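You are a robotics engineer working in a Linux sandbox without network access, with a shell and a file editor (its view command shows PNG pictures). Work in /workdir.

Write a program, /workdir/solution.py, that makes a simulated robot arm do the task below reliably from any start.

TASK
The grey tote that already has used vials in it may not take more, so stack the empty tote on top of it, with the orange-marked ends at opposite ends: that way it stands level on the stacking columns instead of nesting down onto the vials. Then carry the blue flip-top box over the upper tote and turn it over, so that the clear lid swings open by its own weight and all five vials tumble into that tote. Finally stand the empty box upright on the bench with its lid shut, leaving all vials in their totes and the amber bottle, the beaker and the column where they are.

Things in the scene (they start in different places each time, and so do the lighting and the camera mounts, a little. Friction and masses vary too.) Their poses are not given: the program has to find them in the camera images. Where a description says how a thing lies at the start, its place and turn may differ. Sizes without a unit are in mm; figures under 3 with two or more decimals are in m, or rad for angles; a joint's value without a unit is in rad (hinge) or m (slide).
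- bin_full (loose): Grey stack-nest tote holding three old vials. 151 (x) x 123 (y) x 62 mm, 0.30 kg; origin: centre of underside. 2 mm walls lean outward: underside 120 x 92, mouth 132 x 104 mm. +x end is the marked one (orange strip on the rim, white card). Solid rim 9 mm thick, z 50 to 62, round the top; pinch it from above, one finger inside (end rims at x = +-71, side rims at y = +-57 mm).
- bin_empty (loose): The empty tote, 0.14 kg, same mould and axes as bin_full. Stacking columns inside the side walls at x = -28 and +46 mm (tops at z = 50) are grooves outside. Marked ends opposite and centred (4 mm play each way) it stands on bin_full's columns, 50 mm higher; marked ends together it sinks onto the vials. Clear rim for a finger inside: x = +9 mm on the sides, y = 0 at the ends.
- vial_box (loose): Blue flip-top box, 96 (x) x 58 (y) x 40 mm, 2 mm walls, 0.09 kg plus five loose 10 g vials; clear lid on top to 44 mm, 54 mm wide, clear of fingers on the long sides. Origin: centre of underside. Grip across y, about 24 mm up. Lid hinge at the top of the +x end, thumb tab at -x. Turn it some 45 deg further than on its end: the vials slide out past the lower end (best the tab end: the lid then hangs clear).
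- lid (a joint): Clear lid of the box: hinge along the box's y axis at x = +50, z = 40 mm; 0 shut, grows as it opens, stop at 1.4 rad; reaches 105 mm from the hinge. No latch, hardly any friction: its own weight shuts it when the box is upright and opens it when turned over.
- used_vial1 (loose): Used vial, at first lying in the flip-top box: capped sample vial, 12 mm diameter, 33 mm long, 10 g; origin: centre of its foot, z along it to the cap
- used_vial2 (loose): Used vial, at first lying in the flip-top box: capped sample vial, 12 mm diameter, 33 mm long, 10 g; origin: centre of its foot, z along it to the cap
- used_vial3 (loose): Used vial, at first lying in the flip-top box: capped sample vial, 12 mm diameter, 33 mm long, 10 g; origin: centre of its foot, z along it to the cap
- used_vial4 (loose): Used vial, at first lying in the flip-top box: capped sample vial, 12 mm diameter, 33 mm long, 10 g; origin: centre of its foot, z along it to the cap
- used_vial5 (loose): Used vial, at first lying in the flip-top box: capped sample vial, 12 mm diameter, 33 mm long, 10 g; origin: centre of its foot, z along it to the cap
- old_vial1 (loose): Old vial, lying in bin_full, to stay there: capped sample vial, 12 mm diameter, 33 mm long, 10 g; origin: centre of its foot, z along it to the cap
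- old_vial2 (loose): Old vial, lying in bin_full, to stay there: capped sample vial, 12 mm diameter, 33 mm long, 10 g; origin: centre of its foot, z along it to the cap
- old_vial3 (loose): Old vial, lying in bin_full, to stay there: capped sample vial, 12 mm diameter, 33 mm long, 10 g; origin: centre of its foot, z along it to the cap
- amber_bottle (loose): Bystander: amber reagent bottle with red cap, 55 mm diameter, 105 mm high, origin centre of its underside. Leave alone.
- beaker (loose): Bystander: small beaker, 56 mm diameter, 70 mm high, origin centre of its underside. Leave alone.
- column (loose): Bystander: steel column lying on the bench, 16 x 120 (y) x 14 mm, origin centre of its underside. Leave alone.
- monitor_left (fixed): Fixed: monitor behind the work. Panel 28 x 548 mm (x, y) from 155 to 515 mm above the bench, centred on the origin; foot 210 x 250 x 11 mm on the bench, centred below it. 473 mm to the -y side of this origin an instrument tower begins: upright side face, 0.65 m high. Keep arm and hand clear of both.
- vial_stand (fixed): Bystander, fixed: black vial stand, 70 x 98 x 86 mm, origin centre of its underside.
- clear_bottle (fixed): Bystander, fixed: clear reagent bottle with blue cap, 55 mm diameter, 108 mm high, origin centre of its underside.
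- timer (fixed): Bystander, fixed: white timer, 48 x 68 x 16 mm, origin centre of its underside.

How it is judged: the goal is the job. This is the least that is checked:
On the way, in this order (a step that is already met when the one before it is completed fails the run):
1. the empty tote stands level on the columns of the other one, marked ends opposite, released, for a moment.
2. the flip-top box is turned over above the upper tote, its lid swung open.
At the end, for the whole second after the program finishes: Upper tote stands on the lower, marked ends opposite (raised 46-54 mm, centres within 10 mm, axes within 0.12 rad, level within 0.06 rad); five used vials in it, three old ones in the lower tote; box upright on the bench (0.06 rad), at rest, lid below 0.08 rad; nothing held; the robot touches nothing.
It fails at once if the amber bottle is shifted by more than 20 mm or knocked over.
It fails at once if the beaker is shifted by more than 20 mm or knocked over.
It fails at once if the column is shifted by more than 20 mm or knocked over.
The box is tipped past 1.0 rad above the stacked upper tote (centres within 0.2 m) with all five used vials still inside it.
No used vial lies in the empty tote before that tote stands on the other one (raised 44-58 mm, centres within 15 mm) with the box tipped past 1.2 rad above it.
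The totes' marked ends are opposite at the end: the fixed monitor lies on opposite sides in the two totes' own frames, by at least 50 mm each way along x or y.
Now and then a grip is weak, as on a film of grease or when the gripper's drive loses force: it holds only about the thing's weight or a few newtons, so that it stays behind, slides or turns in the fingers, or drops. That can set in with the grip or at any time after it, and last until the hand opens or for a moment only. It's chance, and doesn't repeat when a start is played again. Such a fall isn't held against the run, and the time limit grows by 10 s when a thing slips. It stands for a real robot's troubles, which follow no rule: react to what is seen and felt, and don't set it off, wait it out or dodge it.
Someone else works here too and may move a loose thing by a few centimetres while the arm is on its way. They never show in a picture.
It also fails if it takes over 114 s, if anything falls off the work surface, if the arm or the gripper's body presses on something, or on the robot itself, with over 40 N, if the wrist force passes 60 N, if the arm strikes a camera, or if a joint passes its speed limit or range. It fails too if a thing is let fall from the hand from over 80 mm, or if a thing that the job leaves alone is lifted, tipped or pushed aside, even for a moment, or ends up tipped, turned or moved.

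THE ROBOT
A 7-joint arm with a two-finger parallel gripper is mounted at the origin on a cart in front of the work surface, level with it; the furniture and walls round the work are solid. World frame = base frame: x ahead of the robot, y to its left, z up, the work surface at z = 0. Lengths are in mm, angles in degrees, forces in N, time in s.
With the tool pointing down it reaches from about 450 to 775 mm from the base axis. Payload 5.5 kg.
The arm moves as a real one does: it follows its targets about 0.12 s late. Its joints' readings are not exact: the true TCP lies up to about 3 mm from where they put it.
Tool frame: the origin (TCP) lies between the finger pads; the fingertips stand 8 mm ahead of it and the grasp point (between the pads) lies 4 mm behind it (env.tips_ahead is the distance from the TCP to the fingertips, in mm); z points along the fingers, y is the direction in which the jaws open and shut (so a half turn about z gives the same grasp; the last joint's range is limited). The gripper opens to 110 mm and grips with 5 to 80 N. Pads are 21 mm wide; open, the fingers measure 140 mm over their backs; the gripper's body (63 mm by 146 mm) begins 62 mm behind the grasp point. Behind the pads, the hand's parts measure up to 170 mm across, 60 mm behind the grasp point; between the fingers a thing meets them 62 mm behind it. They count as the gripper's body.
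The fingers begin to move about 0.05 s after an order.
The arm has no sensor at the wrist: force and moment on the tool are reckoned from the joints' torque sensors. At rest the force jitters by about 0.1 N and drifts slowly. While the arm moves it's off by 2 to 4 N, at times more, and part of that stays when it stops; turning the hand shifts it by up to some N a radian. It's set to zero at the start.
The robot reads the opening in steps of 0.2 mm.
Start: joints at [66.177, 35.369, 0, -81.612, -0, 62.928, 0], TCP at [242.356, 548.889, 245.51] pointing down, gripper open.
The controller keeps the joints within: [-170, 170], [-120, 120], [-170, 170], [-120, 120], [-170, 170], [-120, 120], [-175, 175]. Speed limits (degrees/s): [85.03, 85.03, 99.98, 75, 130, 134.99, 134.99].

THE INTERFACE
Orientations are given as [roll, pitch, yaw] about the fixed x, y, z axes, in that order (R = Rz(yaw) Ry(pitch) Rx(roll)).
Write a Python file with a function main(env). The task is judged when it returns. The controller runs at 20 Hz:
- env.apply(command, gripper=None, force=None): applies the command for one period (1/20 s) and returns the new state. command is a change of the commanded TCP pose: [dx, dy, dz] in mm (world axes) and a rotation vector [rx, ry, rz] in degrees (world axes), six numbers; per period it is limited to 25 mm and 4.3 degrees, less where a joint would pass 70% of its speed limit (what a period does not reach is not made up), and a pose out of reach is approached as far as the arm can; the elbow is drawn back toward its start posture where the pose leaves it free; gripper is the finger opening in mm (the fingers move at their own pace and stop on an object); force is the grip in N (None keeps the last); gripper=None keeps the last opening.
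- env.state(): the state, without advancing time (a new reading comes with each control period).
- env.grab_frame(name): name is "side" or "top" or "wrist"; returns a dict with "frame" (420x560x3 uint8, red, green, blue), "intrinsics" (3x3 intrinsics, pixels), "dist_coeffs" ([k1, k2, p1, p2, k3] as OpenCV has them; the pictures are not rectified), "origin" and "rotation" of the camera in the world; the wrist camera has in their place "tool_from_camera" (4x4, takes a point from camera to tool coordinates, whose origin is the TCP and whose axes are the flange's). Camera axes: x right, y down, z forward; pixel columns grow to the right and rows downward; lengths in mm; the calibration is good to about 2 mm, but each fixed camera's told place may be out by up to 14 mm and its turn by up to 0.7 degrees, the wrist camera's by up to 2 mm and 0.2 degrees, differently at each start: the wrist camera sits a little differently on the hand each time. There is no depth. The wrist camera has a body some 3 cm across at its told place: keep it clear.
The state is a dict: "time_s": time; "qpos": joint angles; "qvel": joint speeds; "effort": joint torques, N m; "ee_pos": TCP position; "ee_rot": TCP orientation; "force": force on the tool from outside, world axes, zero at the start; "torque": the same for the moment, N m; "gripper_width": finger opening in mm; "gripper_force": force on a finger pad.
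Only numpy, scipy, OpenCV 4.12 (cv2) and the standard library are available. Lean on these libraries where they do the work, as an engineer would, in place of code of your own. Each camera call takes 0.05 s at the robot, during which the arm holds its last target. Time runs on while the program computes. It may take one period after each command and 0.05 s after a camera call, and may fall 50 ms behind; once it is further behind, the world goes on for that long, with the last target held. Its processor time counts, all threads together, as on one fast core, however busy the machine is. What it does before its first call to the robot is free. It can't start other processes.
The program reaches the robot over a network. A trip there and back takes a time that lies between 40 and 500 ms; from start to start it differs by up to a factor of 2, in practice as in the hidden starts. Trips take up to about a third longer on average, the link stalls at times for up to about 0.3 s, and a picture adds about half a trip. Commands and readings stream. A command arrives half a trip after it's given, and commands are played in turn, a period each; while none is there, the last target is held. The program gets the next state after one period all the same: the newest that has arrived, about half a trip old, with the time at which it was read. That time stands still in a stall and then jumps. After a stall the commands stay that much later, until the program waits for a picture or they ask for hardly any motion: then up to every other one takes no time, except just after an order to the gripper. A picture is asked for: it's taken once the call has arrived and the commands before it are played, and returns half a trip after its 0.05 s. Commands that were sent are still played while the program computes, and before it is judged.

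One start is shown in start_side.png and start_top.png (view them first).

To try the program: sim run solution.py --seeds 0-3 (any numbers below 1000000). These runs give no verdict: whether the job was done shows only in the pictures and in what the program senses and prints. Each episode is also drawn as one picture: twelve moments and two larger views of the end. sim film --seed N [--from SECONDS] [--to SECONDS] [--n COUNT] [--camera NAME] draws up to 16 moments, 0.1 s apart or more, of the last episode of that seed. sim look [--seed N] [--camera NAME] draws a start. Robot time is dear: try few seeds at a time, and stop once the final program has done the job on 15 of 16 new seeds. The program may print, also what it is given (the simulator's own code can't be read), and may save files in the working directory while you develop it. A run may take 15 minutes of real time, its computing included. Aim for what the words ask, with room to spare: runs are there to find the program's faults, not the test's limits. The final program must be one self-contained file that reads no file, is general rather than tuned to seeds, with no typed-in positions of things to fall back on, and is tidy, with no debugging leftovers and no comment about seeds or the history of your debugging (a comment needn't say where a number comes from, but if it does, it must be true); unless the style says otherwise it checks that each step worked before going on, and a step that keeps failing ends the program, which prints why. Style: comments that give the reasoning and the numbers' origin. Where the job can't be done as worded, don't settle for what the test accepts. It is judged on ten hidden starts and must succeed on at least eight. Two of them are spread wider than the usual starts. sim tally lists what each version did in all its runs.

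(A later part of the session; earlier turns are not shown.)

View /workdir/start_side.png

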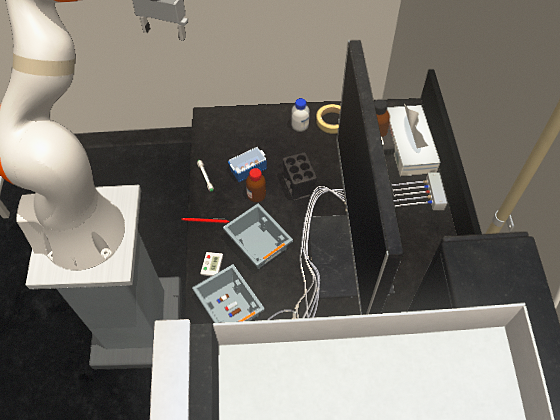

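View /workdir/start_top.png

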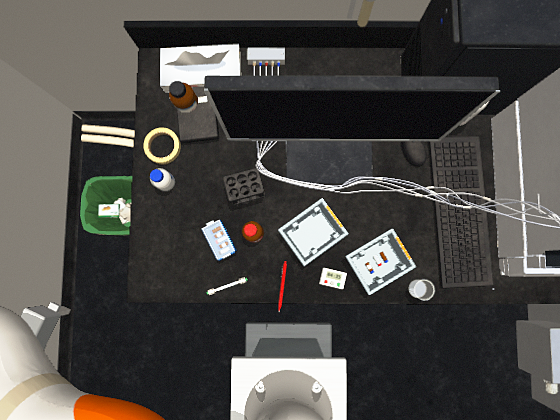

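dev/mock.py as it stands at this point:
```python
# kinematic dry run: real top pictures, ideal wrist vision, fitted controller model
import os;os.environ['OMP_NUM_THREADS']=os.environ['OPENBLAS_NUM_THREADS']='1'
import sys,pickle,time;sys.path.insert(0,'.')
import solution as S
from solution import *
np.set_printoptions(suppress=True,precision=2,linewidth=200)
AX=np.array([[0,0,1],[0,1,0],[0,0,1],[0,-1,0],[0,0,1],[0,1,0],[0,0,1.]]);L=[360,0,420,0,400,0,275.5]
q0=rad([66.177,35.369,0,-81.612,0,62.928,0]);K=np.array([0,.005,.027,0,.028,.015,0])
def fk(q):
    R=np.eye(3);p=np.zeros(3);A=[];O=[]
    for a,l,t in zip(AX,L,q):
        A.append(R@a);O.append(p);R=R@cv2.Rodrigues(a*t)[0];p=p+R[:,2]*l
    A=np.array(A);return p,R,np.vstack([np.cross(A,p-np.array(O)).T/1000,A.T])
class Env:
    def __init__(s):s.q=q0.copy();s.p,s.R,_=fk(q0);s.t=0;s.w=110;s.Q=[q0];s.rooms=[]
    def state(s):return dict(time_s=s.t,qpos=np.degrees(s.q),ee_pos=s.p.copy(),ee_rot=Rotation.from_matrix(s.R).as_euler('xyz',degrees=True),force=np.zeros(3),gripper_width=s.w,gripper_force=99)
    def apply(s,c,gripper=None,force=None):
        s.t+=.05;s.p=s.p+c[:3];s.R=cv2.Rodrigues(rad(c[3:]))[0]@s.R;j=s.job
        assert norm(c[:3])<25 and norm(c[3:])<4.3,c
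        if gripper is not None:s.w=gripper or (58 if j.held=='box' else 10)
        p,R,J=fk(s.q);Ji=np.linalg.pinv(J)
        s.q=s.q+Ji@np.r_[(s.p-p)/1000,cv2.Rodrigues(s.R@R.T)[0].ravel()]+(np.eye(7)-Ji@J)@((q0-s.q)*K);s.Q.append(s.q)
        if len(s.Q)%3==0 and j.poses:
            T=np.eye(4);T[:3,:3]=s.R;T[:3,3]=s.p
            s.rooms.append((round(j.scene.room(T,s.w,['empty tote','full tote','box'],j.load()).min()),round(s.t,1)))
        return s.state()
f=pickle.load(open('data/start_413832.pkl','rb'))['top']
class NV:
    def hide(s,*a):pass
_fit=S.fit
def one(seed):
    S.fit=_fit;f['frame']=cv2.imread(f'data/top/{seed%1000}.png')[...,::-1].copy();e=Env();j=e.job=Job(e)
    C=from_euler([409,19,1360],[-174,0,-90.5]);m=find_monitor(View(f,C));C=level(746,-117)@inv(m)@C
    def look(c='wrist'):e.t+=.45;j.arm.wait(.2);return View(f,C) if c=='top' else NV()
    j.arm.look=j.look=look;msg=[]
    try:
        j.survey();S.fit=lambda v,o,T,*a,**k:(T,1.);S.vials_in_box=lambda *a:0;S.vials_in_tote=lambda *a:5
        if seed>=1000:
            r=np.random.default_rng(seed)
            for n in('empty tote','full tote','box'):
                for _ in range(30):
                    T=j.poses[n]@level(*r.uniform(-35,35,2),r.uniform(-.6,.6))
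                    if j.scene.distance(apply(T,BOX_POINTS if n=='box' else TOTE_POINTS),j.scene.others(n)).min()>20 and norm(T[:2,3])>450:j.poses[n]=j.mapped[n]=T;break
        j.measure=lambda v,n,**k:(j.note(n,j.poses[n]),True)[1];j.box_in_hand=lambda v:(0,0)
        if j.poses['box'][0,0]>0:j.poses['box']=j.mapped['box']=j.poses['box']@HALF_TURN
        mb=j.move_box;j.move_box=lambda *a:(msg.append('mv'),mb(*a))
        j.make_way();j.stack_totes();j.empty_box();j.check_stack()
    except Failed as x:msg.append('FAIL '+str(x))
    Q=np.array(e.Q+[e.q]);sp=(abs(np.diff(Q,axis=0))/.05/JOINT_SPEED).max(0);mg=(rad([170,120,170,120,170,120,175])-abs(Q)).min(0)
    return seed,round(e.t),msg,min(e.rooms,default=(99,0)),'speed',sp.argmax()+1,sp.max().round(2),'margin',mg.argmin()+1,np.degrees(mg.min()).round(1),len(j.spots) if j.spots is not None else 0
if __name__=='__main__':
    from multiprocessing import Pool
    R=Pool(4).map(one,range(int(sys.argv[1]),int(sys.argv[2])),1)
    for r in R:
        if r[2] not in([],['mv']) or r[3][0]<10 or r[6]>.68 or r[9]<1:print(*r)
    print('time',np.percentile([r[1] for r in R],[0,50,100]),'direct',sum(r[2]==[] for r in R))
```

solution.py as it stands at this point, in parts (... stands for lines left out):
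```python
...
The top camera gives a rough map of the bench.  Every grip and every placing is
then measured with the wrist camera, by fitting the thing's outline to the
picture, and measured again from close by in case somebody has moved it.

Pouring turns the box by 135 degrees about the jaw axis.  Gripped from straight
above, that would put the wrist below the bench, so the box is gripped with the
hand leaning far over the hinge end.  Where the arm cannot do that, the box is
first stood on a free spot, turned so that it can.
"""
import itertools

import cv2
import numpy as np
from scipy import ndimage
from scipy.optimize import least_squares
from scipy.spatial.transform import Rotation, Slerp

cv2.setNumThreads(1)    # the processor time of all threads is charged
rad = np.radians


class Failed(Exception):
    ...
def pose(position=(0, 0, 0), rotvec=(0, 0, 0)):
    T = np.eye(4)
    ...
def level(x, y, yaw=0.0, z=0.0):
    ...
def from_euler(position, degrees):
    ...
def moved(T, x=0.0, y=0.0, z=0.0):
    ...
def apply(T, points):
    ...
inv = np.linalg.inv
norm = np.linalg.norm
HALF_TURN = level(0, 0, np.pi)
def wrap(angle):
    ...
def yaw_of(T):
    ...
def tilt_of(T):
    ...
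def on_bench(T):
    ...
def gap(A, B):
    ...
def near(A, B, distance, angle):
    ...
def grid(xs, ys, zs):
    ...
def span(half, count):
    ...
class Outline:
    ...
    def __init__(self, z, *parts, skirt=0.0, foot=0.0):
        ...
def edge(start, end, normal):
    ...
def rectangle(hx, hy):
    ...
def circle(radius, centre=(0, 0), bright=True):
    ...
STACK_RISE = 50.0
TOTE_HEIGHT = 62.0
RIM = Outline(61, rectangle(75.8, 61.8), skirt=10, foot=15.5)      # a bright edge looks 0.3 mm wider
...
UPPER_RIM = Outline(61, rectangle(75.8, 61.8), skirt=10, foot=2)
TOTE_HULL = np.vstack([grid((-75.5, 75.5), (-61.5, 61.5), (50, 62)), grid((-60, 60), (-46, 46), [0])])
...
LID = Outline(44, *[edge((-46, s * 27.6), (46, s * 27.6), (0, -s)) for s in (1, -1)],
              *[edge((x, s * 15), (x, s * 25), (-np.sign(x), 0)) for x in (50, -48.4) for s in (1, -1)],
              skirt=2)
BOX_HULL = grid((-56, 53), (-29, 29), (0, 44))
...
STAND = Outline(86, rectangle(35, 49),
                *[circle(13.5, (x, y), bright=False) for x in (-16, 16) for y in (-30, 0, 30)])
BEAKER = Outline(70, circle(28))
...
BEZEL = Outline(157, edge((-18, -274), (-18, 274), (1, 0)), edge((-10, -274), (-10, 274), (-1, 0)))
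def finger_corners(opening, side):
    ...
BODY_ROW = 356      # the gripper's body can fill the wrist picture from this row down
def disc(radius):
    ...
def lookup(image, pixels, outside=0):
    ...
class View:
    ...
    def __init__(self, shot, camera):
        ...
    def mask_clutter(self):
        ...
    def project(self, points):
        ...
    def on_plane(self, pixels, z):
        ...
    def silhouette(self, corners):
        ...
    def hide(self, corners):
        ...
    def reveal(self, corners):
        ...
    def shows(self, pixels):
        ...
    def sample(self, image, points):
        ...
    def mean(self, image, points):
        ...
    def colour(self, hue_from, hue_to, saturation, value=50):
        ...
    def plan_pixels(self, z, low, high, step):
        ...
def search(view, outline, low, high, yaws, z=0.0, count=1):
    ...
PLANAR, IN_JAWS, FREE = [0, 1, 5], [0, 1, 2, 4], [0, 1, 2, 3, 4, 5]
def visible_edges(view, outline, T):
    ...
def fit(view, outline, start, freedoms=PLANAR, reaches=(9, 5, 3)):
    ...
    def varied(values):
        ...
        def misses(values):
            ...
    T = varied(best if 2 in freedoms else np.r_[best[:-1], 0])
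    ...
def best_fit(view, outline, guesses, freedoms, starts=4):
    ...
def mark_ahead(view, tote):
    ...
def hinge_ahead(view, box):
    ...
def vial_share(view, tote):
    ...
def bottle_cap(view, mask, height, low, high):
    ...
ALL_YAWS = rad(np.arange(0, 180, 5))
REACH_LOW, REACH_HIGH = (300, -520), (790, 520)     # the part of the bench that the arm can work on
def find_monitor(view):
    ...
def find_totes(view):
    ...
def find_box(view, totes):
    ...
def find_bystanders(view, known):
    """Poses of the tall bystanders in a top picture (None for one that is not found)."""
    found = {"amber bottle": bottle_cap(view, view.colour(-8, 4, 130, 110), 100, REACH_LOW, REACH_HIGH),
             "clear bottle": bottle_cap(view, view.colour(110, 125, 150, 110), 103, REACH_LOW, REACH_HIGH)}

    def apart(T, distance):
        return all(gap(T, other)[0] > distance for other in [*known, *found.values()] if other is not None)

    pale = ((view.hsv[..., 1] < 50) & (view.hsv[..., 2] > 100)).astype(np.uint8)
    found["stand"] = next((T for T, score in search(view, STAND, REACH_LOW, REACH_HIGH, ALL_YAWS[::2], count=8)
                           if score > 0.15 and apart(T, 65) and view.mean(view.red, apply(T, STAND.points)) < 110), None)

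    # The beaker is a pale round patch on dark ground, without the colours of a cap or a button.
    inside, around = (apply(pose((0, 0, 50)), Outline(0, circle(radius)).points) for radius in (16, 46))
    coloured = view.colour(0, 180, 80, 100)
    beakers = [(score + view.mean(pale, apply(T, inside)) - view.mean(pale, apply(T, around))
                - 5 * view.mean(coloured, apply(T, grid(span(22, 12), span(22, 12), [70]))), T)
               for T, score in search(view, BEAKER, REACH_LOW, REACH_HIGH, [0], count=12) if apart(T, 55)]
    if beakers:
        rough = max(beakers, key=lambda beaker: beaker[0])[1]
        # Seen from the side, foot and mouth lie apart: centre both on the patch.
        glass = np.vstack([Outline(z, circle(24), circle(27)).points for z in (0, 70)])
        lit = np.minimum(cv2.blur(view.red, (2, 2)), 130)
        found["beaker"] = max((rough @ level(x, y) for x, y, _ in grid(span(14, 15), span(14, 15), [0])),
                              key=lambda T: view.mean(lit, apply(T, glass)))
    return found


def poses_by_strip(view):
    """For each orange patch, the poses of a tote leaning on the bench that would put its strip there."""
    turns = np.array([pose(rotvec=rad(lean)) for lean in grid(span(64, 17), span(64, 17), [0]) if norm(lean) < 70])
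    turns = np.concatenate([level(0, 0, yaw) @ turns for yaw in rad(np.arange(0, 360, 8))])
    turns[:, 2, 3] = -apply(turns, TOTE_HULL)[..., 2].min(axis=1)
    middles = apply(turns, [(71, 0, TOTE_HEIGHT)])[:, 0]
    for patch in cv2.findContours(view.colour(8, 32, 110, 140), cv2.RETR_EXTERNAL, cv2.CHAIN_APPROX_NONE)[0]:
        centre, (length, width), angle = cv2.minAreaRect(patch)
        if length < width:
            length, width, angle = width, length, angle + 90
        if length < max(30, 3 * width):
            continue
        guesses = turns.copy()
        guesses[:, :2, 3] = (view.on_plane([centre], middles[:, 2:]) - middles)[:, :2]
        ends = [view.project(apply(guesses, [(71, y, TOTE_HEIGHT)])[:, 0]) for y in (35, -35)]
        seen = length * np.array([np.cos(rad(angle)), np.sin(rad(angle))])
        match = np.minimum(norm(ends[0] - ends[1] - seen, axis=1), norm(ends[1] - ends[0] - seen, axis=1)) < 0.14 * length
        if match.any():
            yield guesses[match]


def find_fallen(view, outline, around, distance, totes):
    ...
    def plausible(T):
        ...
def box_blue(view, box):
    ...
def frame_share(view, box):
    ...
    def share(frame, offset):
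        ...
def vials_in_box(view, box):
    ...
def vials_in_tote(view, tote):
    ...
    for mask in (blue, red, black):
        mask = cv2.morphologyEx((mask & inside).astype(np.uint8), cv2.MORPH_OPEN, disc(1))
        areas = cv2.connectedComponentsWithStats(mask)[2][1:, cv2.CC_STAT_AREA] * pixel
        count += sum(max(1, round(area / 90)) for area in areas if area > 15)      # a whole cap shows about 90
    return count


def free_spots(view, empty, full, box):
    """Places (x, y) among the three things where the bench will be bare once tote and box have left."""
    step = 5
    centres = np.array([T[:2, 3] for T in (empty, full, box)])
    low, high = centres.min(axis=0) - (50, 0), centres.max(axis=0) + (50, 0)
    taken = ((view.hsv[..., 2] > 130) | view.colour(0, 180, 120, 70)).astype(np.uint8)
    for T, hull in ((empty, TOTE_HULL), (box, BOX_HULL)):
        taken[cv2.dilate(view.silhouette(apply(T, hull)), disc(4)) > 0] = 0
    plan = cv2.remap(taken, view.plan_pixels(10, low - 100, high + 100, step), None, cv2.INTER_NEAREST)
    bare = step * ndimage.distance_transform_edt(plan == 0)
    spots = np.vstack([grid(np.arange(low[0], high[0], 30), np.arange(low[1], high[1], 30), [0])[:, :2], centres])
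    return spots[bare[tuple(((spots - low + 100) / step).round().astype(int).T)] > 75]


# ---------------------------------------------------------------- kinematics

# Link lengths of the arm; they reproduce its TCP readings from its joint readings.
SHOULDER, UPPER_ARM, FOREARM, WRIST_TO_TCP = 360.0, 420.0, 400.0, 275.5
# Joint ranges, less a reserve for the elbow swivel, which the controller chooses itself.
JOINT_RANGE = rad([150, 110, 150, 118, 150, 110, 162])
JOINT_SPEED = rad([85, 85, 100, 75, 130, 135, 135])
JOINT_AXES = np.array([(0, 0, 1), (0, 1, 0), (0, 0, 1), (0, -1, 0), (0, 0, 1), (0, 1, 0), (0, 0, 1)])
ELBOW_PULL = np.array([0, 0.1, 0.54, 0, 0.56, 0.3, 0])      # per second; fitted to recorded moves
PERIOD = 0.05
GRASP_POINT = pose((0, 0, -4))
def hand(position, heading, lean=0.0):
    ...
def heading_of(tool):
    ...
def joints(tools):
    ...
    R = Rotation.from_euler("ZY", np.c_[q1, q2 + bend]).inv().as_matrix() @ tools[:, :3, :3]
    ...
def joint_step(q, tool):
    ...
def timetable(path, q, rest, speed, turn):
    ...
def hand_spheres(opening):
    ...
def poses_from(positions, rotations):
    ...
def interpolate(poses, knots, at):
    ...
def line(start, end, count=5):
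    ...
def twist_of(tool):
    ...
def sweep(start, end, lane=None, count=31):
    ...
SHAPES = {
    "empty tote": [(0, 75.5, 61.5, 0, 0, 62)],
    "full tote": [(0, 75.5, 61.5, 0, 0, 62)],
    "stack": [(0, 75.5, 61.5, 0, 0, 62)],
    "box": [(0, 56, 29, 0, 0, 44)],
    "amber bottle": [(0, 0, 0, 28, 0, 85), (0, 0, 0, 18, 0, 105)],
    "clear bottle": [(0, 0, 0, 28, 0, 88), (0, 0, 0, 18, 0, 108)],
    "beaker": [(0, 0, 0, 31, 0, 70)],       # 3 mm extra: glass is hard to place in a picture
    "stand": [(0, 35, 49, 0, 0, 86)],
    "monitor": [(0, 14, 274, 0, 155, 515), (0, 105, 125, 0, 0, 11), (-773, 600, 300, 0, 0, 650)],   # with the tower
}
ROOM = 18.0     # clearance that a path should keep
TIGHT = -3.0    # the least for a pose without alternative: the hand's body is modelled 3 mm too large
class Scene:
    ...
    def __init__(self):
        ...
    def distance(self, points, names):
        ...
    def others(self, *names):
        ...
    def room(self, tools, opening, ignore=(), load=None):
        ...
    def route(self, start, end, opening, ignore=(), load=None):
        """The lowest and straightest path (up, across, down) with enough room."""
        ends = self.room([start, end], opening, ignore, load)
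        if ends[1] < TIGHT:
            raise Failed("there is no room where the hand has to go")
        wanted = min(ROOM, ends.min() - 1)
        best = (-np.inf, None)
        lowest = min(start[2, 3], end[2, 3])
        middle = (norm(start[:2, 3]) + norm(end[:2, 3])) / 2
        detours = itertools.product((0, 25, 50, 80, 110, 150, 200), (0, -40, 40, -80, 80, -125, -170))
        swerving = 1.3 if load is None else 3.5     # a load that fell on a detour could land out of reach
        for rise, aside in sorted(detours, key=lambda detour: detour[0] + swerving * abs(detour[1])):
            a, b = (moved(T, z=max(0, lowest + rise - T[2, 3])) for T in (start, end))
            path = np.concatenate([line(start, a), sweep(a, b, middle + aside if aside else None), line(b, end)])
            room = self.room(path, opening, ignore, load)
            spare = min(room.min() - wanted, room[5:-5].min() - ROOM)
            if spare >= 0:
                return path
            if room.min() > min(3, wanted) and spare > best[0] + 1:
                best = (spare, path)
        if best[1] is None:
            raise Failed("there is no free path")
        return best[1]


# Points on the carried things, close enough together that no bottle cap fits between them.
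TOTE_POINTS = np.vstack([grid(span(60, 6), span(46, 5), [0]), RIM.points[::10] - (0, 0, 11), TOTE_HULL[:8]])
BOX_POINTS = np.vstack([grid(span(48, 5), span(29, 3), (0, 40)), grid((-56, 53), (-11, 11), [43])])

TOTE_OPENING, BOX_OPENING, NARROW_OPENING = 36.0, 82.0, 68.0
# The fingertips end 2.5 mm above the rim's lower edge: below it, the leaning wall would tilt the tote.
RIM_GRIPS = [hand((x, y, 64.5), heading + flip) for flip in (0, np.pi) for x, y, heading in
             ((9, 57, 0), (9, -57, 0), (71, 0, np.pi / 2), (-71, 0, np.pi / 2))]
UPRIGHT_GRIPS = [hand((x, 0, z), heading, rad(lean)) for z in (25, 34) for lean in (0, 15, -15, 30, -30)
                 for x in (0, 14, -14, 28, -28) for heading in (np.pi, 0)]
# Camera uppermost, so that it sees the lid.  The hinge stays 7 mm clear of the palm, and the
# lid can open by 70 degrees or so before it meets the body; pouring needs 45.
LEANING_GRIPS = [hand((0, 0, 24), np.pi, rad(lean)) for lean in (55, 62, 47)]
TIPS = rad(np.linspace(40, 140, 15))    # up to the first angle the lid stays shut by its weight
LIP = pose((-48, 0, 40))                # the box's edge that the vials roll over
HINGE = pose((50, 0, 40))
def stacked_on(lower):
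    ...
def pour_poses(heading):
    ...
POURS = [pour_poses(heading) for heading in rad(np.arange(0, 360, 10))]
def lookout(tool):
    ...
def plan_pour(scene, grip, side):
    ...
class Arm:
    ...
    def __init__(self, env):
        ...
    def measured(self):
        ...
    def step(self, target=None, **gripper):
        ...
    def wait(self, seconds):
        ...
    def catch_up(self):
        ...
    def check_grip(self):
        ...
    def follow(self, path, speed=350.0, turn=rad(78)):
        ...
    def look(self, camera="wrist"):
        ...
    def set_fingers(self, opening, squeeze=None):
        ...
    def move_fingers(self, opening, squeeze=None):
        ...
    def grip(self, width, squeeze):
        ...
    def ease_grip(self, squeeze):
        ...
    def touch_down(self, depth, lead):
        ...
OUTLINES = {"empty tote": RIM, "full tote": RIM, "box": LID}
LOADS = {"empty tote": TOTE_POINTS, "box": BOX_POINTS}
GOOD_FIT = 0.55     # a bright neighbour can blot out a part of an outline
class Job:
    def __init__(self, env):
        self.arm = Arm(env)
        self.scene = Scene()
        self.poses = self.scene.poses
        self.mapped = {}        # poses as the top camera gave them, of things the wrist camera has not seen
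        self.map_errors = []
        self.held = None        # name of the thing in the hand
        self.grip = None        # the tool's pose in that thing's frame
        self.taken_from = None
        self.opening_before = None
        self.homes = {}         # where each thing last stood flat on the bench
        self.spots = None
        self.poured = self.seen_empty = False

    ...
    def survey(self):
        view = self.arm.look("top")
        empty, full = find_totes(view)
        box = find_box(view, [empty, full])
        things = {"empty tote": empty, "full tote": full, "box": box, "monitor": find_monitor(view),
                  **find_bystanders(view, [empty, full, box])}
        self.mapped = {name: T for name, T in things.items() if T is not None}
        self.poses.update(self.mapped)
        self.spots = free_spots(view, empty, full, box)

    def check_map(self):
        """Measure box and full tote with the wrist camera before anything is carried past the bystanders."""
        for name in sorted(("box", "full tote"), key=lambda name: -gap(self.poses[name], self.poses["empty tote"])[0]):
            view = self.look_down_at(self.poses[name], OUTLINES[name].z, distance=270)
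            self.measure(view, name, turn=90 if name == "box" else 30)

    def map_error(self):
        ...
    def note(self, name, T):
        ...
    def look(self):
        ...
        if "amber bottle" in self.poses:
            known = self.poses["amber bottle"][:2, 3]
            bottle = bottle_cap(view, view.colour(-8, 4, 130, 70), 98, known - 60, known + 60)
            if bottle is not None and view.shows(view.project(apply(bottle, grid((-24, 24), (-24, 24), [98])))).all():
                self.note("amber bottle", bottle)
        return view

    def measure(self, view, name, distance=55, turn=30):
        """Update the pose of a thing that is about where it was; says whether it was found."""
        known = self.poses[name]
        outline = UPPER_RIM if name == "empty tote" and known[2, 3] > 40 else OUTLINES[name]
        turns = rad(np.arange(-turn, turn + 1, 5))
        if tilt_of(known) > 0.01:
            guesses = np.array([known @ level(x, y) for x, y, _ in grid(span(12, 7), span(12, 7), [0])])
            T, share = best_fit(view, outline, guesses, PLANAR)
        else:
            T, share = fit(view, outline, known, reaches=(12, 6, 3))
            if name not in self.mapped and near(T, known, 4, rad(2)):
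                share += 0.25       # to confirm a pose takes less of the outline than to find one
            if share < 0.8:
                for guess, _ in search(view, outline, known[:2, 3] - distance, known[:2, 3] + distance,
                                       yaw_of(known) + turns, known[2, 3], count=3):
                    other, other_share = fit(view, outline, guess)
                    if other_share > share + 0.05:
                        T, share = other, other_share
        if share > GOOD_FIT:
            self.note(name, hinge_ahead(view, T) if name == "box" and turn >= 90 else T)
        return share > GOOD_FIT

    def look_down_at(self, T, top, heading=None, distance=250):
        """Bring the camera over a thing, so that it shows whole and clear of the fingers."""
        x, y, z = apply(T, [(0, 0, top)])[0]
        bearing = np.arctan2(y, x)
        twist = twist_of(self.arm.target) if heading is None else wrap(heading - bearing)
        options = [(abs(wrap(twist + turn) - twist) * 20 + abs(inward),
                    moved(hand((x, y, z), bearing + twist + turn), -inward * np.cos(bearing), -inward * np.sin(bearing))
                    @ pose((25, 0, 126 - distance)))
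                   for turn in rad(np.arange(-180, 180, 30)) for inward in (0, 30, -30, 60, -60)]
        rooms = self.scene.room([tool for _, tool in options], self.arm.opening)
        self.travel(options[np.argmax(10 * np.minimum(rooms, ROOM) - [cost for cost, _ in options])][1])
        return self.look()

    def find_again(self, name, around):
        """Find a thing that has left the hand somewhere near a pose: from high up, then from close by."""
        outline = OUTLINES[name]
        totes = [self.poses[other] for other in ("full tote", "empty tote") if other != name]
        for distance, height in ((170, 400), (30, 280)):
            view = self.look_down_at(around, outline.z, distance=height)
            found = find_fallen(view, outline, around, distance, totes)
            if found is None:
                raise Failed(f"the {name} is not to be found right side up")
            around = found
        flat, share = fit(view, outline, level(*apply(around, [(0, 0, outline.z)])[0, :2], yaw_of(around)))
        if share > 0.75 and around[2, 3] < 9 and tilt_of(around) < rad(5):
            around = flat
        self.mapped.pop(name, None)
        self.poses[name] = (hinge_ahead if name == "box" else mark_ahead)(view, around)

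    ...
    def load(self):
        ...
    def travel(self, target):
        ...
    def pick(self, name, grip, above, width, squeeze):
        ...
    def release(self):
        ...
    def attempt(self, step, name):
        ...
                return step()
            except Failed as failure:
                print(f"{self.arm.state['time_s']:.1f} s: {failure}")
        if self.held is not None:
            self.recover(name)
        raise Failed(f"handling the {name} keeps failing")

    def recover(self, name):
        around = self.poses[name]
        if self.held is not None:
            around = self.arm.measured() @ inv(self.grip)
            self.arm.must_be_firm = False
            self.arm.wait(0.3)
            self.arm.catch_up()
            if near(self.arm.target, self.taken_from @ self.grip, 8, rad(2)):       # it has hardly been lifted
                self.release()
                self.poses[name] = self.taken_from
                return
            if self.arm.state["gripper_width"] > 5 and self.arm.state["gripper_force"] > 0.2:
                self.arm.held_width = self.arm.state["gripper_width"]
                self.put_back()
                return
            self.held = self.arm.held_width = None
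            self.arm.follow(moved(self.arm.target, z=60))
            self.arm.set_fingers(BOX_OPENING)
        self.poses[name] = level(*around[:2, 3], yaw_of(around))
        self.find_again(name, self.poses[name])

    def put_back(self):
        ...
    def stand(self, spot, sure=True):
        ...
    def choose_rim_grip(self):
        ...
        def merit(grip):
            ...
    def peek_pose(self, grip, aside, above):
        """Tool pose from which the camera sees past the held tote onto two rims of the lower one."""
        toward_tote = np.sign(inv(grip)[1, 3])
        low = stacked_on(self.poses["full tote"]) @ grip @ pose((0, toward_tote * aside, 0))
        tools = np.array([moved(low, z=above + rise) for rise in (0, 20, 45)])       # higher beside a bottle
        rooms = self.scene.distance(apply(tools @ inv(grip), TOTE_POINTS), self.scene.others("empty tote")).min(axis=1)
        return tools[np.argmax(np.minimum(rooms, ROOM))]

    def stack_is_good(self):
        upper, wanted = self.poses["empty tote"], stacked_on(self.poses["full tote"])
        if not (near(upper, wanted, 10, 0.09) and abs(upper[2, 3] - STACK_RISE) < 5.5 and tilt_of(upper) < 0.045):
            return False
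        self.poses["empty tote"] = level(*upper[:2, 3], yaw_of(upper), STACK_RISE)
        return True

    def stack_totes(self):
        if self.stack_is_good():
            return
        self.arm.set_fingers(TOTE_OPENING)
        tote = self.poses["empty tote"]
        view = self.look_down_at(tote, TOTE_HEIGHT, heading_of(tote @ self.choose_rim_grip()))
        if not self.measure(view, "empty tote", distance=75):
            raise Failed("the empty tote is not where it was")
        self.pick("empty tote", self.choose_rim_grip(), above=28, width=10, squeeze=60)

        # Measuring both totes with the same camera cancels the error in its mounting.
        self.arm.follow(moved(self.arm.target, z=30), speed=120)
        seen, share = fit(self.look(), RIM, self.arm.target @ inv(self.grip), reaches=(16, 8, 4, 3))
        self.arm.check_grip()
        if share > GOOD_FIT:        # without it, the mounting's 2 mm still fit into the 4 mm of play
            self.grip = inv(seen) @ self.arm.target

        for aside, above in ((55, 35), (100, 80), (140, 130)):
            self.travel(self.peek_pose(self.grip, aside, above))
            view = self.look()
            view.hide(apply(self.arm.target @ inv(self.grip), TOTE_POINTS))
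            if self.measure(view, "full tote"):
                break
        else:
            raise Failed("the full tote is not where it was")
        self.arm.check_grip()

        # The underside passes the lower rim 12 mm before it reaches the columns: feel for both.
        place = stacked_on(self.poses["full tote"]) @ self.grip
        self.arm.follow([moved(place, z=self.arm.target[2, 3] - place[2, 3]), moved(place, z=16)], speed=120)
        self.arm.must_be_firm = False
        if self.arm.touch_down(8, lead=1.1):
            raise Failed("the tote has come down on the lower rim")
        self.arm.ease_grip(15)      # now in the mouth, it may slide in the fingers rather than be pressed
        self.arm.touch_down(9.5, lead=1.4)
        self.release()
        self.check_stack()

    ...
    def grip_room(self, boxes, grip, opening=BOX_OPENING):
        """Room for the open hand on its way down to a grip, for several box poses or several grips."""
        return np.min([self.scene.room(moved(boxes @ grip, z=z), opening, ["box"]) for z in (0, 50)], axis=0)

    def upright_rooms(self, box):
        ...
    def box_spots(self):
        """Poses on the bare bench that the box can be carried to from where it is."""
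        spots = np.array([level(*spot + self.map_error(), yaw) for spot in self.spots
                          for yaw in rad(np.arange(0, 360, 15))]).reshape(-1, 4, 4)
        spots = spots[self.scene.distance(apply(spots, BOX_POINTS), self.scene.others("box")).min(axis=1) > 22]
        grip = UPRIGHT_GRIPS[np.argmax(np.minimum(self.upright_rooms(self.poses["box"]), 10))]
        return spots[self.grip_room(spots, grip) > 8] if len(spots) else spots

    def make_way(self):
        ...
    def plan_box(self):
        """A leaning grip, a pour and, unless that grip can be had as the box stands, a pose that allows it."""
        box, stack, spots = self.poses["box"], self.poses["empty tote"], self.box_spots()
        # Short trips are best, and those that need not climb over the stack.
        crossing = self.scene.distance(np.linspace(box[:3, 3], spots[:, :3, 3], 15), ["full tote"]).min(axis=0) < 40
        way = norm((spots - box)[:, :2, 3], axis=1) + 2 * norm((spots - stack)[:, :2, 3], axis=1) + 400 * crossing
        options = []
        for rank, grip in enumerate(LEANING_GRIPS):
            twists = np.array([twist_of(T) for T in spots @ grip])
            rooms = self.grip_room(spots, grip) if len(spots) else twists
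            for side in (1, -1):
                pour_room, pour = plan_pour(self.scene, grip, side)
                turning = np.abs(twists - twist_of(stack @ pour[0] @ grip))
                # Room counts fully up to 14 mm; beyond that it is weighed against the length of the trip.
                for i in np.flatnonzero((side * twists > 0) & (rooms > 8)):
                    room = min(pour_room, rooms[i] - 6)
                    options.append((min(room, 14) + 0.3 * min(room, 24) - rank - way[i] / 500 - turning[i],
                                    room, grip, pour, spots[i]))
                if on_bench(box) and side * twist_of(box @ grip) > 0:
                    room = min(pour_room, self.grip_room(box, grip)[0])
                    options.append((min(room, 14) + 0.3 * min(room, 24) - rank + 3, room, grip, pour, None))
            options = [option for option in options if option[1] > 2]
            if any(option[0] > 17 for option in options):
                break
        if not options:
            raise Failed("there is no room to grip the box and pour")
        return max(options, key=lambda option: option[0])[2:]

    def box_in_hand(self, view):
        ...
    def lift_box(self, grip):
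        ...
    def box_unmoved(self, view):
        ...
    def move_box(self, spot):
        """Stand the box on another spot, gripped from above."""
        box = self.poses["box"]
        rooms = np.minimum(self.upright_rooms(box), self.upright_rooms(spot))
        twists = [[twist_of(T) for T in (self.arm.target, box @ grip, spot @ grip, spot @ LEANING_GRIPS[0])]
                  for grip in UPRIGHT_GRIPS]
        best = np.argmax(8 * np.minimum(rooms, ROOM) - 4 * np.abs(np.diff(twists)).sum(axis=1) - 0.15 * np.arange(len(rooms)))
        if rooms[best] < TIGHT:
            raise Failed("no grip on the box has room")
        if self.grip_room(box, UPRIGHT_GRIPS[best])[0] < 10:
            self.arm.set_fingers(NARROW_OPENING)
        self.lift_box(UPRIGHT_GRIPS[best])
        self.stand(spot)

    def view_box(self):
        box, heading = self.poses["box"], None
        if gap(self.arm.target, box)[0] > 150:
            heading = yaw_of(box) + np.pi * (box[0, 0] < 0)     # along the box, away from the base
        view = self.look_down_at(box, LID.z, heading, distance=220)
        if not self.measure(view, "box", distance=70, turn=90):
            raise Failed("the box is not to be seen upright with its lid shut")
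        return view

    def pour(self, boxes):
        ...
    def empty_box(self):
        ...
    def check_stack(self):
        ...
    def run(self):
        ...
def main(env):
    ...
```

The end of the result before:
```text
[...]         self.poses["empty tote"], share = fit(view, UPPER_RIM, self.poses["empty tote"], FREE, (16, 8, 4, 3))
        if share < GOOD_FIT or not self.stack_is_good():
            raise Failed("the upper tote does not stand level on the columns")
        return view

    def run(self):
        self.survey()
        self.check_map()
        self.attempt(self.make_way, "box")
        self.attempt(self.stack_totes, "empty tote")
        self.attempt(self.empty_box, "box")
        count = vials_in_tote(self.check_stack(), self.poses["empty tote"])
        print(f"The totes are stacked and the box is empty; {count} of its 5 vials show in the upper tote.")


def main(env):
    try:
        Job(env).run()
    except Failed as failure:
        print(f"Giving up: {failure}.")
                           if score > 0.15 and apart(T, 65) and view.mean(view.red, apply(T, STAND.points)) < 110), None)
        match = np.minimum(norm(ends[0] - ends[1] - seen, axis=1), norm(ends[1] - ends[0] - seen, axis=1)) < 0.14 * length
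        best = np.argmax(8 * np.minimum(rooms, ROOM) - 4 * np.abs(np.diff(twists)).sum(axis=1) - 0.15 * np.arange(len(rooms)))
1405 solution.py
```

```bash
cd /workdir; python3 - <<'E'
exec(open('dev/ed.py').read())
R("from scipy.spatial.transform","from scipy.spatial import KDTree\nfrom scipy.spatial.transform")
B("def free_spots(","# ---------------------------------------------------------------- kinematics",'''def find_clutter(view, totes, box):
    """Places (x, y) where a top picture shows anything else than bench, totes or box: the timer, the column, ..."""
    value = view.hsv[..., 2]
    taken = ((value > np.clip(2 * np.median(value), 105, 135)) | view.colour(0, 180, 120, 70)).astype(np.uint8)
    for corners in [apply(tote, TOTE_HULL) for tote in totes] + [apply(box, BOX_HULL)]:
        taken[cv2.dilate(view.silhouette(corners), disc(4)) > 0] = 0
    return KDTree(view.on_plane(np.argwhere(taken)[:, ::-1], 10)[:, :2])


''')
R("        self.spots = free_spots(view, empty, full, box)\n",'''        self.clutter = find_clutter(view, [empty, full], box)
        # Dark things do not show on the dark bench, so bare spots are sought only in the band of the three things.
        centres = np.array([T[:2, 3] for T in (empty, full, box)])
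        low, high = centres.min(axis=0), centres.max(axis=0)
        band = grid(np.arange(low[0] - 50, high[0] + 50, 30), np.arange(low[1], high[1], 30), [0])
        spots = np.vstack([band[:, :2], centres])
        self.spots = spots[self.clutter.query(spots)[0] > 74]
''')
R("        self.spots = None\n","        self.clutter = self.spots = None        # in the top camera's map\n")
R('''        return np.min([self.scene.room(moved(boxes @ grip, z=z), opening, ["box"]) for z in (0, 50)], axis=0)
''','''        tools = np.reshape(boxes @ grip, (-1, 4, 4))
        if not len(tools):
            return np.zeros(0)
        # The fingertips reach below the top of the timer (16 mm).  Clutter is avoided
        # where possible but rules nothing out, for it may be a cable hanging overhead.
        tips = apply(tools, grid((-10, 10), span(opening / 2 + 15, 2), [8]))
        beside = self.clutter.query(tips[..., :2] - self.map_error())[0]
        low = np.hypot(beside, np.maximum(tips[..., 2] - 16, 0)).min(axis=1) - 2
        return np.min([low] + [self.scene.room(moved(tools, z=z), opening, ["box"]) for z in (0, 50)], axis=0)
''')
R("> 8] if len(spots) else spots","> 8]");R(" if len(spots) else twists","")
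R('''        if share > GOOD_FIT:
            self.note(name, hinge_ahead(view, T) if name == "box" and turn >= 90 else T)''','''        if share > GOOD_FIT:
            self.note(name, END_AHEAD[name](view, T) if whole else T)''')
R("distance=55, turn=30):","distance=55, turn=30, whole=False):")
R('''says whether it was found."""''','''says whether it was found.
        A view of the whole thing also settles which end is which."""''')
R('''turn=90 if name == "box" else 30)''',"whole=True)");R("distance=70, turn=90)","distance=70, turn=45, whole=True)");R('"empty tote", distance=75)','"empty tote", distance=75, whole=True)')
R('''(hinge_ahead if name == "box" else mark_ahead)(view, around)''',"END_AHEAD[name](view, around)")
R('''LOADS = {''','''END_AHEAD = {"empty tote": mark_ahead, "full tote": mark_ahead, "box": hinge_ahead}
LOADS = {''')
R('''    found["stand"] = next((T for T, score in search(view, STAND, REACH_LOW, REACH_HIGH, ALL_YAWS[::2], count=8)
                           if score > 0.15 and apart(T, 65) and view.mean(view.red, apply(T, STAND.points)) < 110), None)''','''    stands = [T for T, score in search(view, STAND, REACH_LOW, REACH_HIGH, ALL_YAWS[::2], count=8)
              if score > 0.15 and apart(T, 65) and view.mean(view.red, apply(T, STAND.points)) < 110]
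    found["stand"] = stands[0] if stands else None''')
R('''        ends = [view.project(apply(guesses, [(71, y, TOTE_HEIGHT)])[:, 0]) for y in (35, -35)]
''','''        strips = np.subtract(*[view.project(apply(guesses, [(71, y, TOTE_HEIGHT)])[:, 0]) for y in (35, -35)])
''')
R("norm(ends[0] - ends[1] - seen, axis=1), norm(ends[1] - ends[0] - seen, axis=1)","norm(strips - seen, axis=1), norm(strips + seen, axis=1)")
R('''        best = np.argmax(8 * np.minimum(rooms, ROOM) - 4 * np.abs(np.diff(twists)).sum(axis=1) - 0.15 * np.arange(len(rooms)))''','''        turning = np.abs(np.diff(twists)).sum(axis=1)
        best = np.argmax(8 * np.minimum(rooms, ROOM) - 4 * turning - 0.15 * np.arange(len(rooms)))''')
R("UPRIGHT_GRIPS = [","# The plainest come first; the others are for tight places.\nUPRIGHT_GRIPS = [")
R('''        x, y, z = apply(T, [(0, 0, top)])[0]
''','''        # The camera sits 126 mm behind the grasp point; where room is short, the hand turns or shifts.
        x, y, z = apply(T, [(0, 0, top)])[0]
''')
R('''    def recover(self, name):
''','''    def recover(self, name):
        """Get the hand empty, and the thing's pose known."""
''')
R("            self.arm.wait(0.3)\n","            self.arm.wait(0.3)      # fingers that have lost their load need a moment to shut\n")
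R('''    def stack_is_good(self):
''','''    def stack_is_good(self):
        """Whether the upper tote is seen on the columns, allowing for the camera's error; if so, it is level."""
''')
R("first stood on a free spot, turned so that it can.\n","first stood on a free spot, turned so that it can.\n\nThe opening and the grip force are watched while anything is carried.  A weak or\nshifted grip is renewed on the bench; a thing that has fallen is looked for.\n")
W()
s=open('dev/mock.py').read()
s=s.replace("j.make_way();","j.check_map();j.make_way();").replace("lambda v,n,**k:(j.note","lambda v,n,**k:(j.note")
open('dev/mock.py','w').write(s)
E
grep -E '^(def|class) ' solution.py | sed 's/(.*//' | sort | uniq -d; wc solution.py; awk 'length>120' solution.py; python3 dev/mock.py 0 140;  python3 dev/mock.py 1000 1140
```

```text
 1426  9023 71428 solution.py
multiprocessing.pool.RemoteTraceback: 
"""
Traceback (most recent call last):
  File "/workdir/dev/mock.py", line 47, in one
    j.check_map();j.make_way();j.stack_totes();j.empty_box();j.check_stack()
                                               ~~~~~~~~~~~^^
  File "/workdir/solution.py", line 1401, in empty_box
    self.pour(pour)
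    ~~~~~~~~~^^^^^^
  File "/workdir/solution.py", line 1366, in pour
    unmoved = self.box_unmoved(view)
  File "/workdir/solution.py", line 1334, in box_unmoved
    return frame_share(view, self.arm.target @ inv(self.grip)) > 0.6
           ~~~~~~~~~~~^^^^^^^^^^^^^^^^^^^^^^^^^^^^^^^^^^^^^^^^
  File "/workdir/solution.py", line 498, in frame_share
    red, _, blue = np.moveaxis(cv2.blur(view.image.astype(np.float32), (3, 3)), -1, 0)
                                        ^^^^^^^^^^
AttributeError: 'NV' object has no attribute 'image'
"""

The above exception was the direct cause of the following exception:

Traceback (most recent call last):
  File "/workdir/dev/mock.py", line 53, in <module>
    R=Pool(4).map(one,range(int(sys.argv[1]),int(sys.argv[2])),1)
AttributeError: 'NV' object has no attribute 'image'
multiprocessing.pool.RemoteTraceback: 
"""
Traceback (most recent call last):
  File "/workdir/dev/mock.py", line 47, in one
    j.check_map();j.make_way();j.stack_totes();j.empty_box();j.check_stack()
                                               ~~~~~~~~~~~^^
  File "/workdir/solution.py", line 1401, in empty_box
    self.pour(pour)
    ~~~~~~~~~^^^^^^
  File "/workdir/solution.py", line 1366, in pour
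    unmoved = self.box_unmoved(view)
  File "/workdir/solution.py", line 1334, in box_unmoved
    return frame_share(view, self.arm.target @ inv(self.grip)) > 0.6
           ~~~~~~~~~~~^^^^^^^^^^^^^^^^^^^^^^^^^^^^^^^^^^^^^^^^
  File "/workdir/solution.py", line 498, in frame_share
    red, _, blue = np.moveaxis(cv2.blur(view.image.astype(np.float32), (3, 3)), -1, 0)
                                        ^^^^^^^^^^
AttributeError: 'NV' object has no attribute 'image'
"""

The above exception was the direct cause of the following exception:

Traceback (most recent call last):
  File "/workdir/dev/mock.py", line 53, in <module>
    R=Pool(4).map(one,range(int(sys.argv[1]),int(sys.argv[2])),1)
AttributeError: 'NV' object has no attribute 'image'
```

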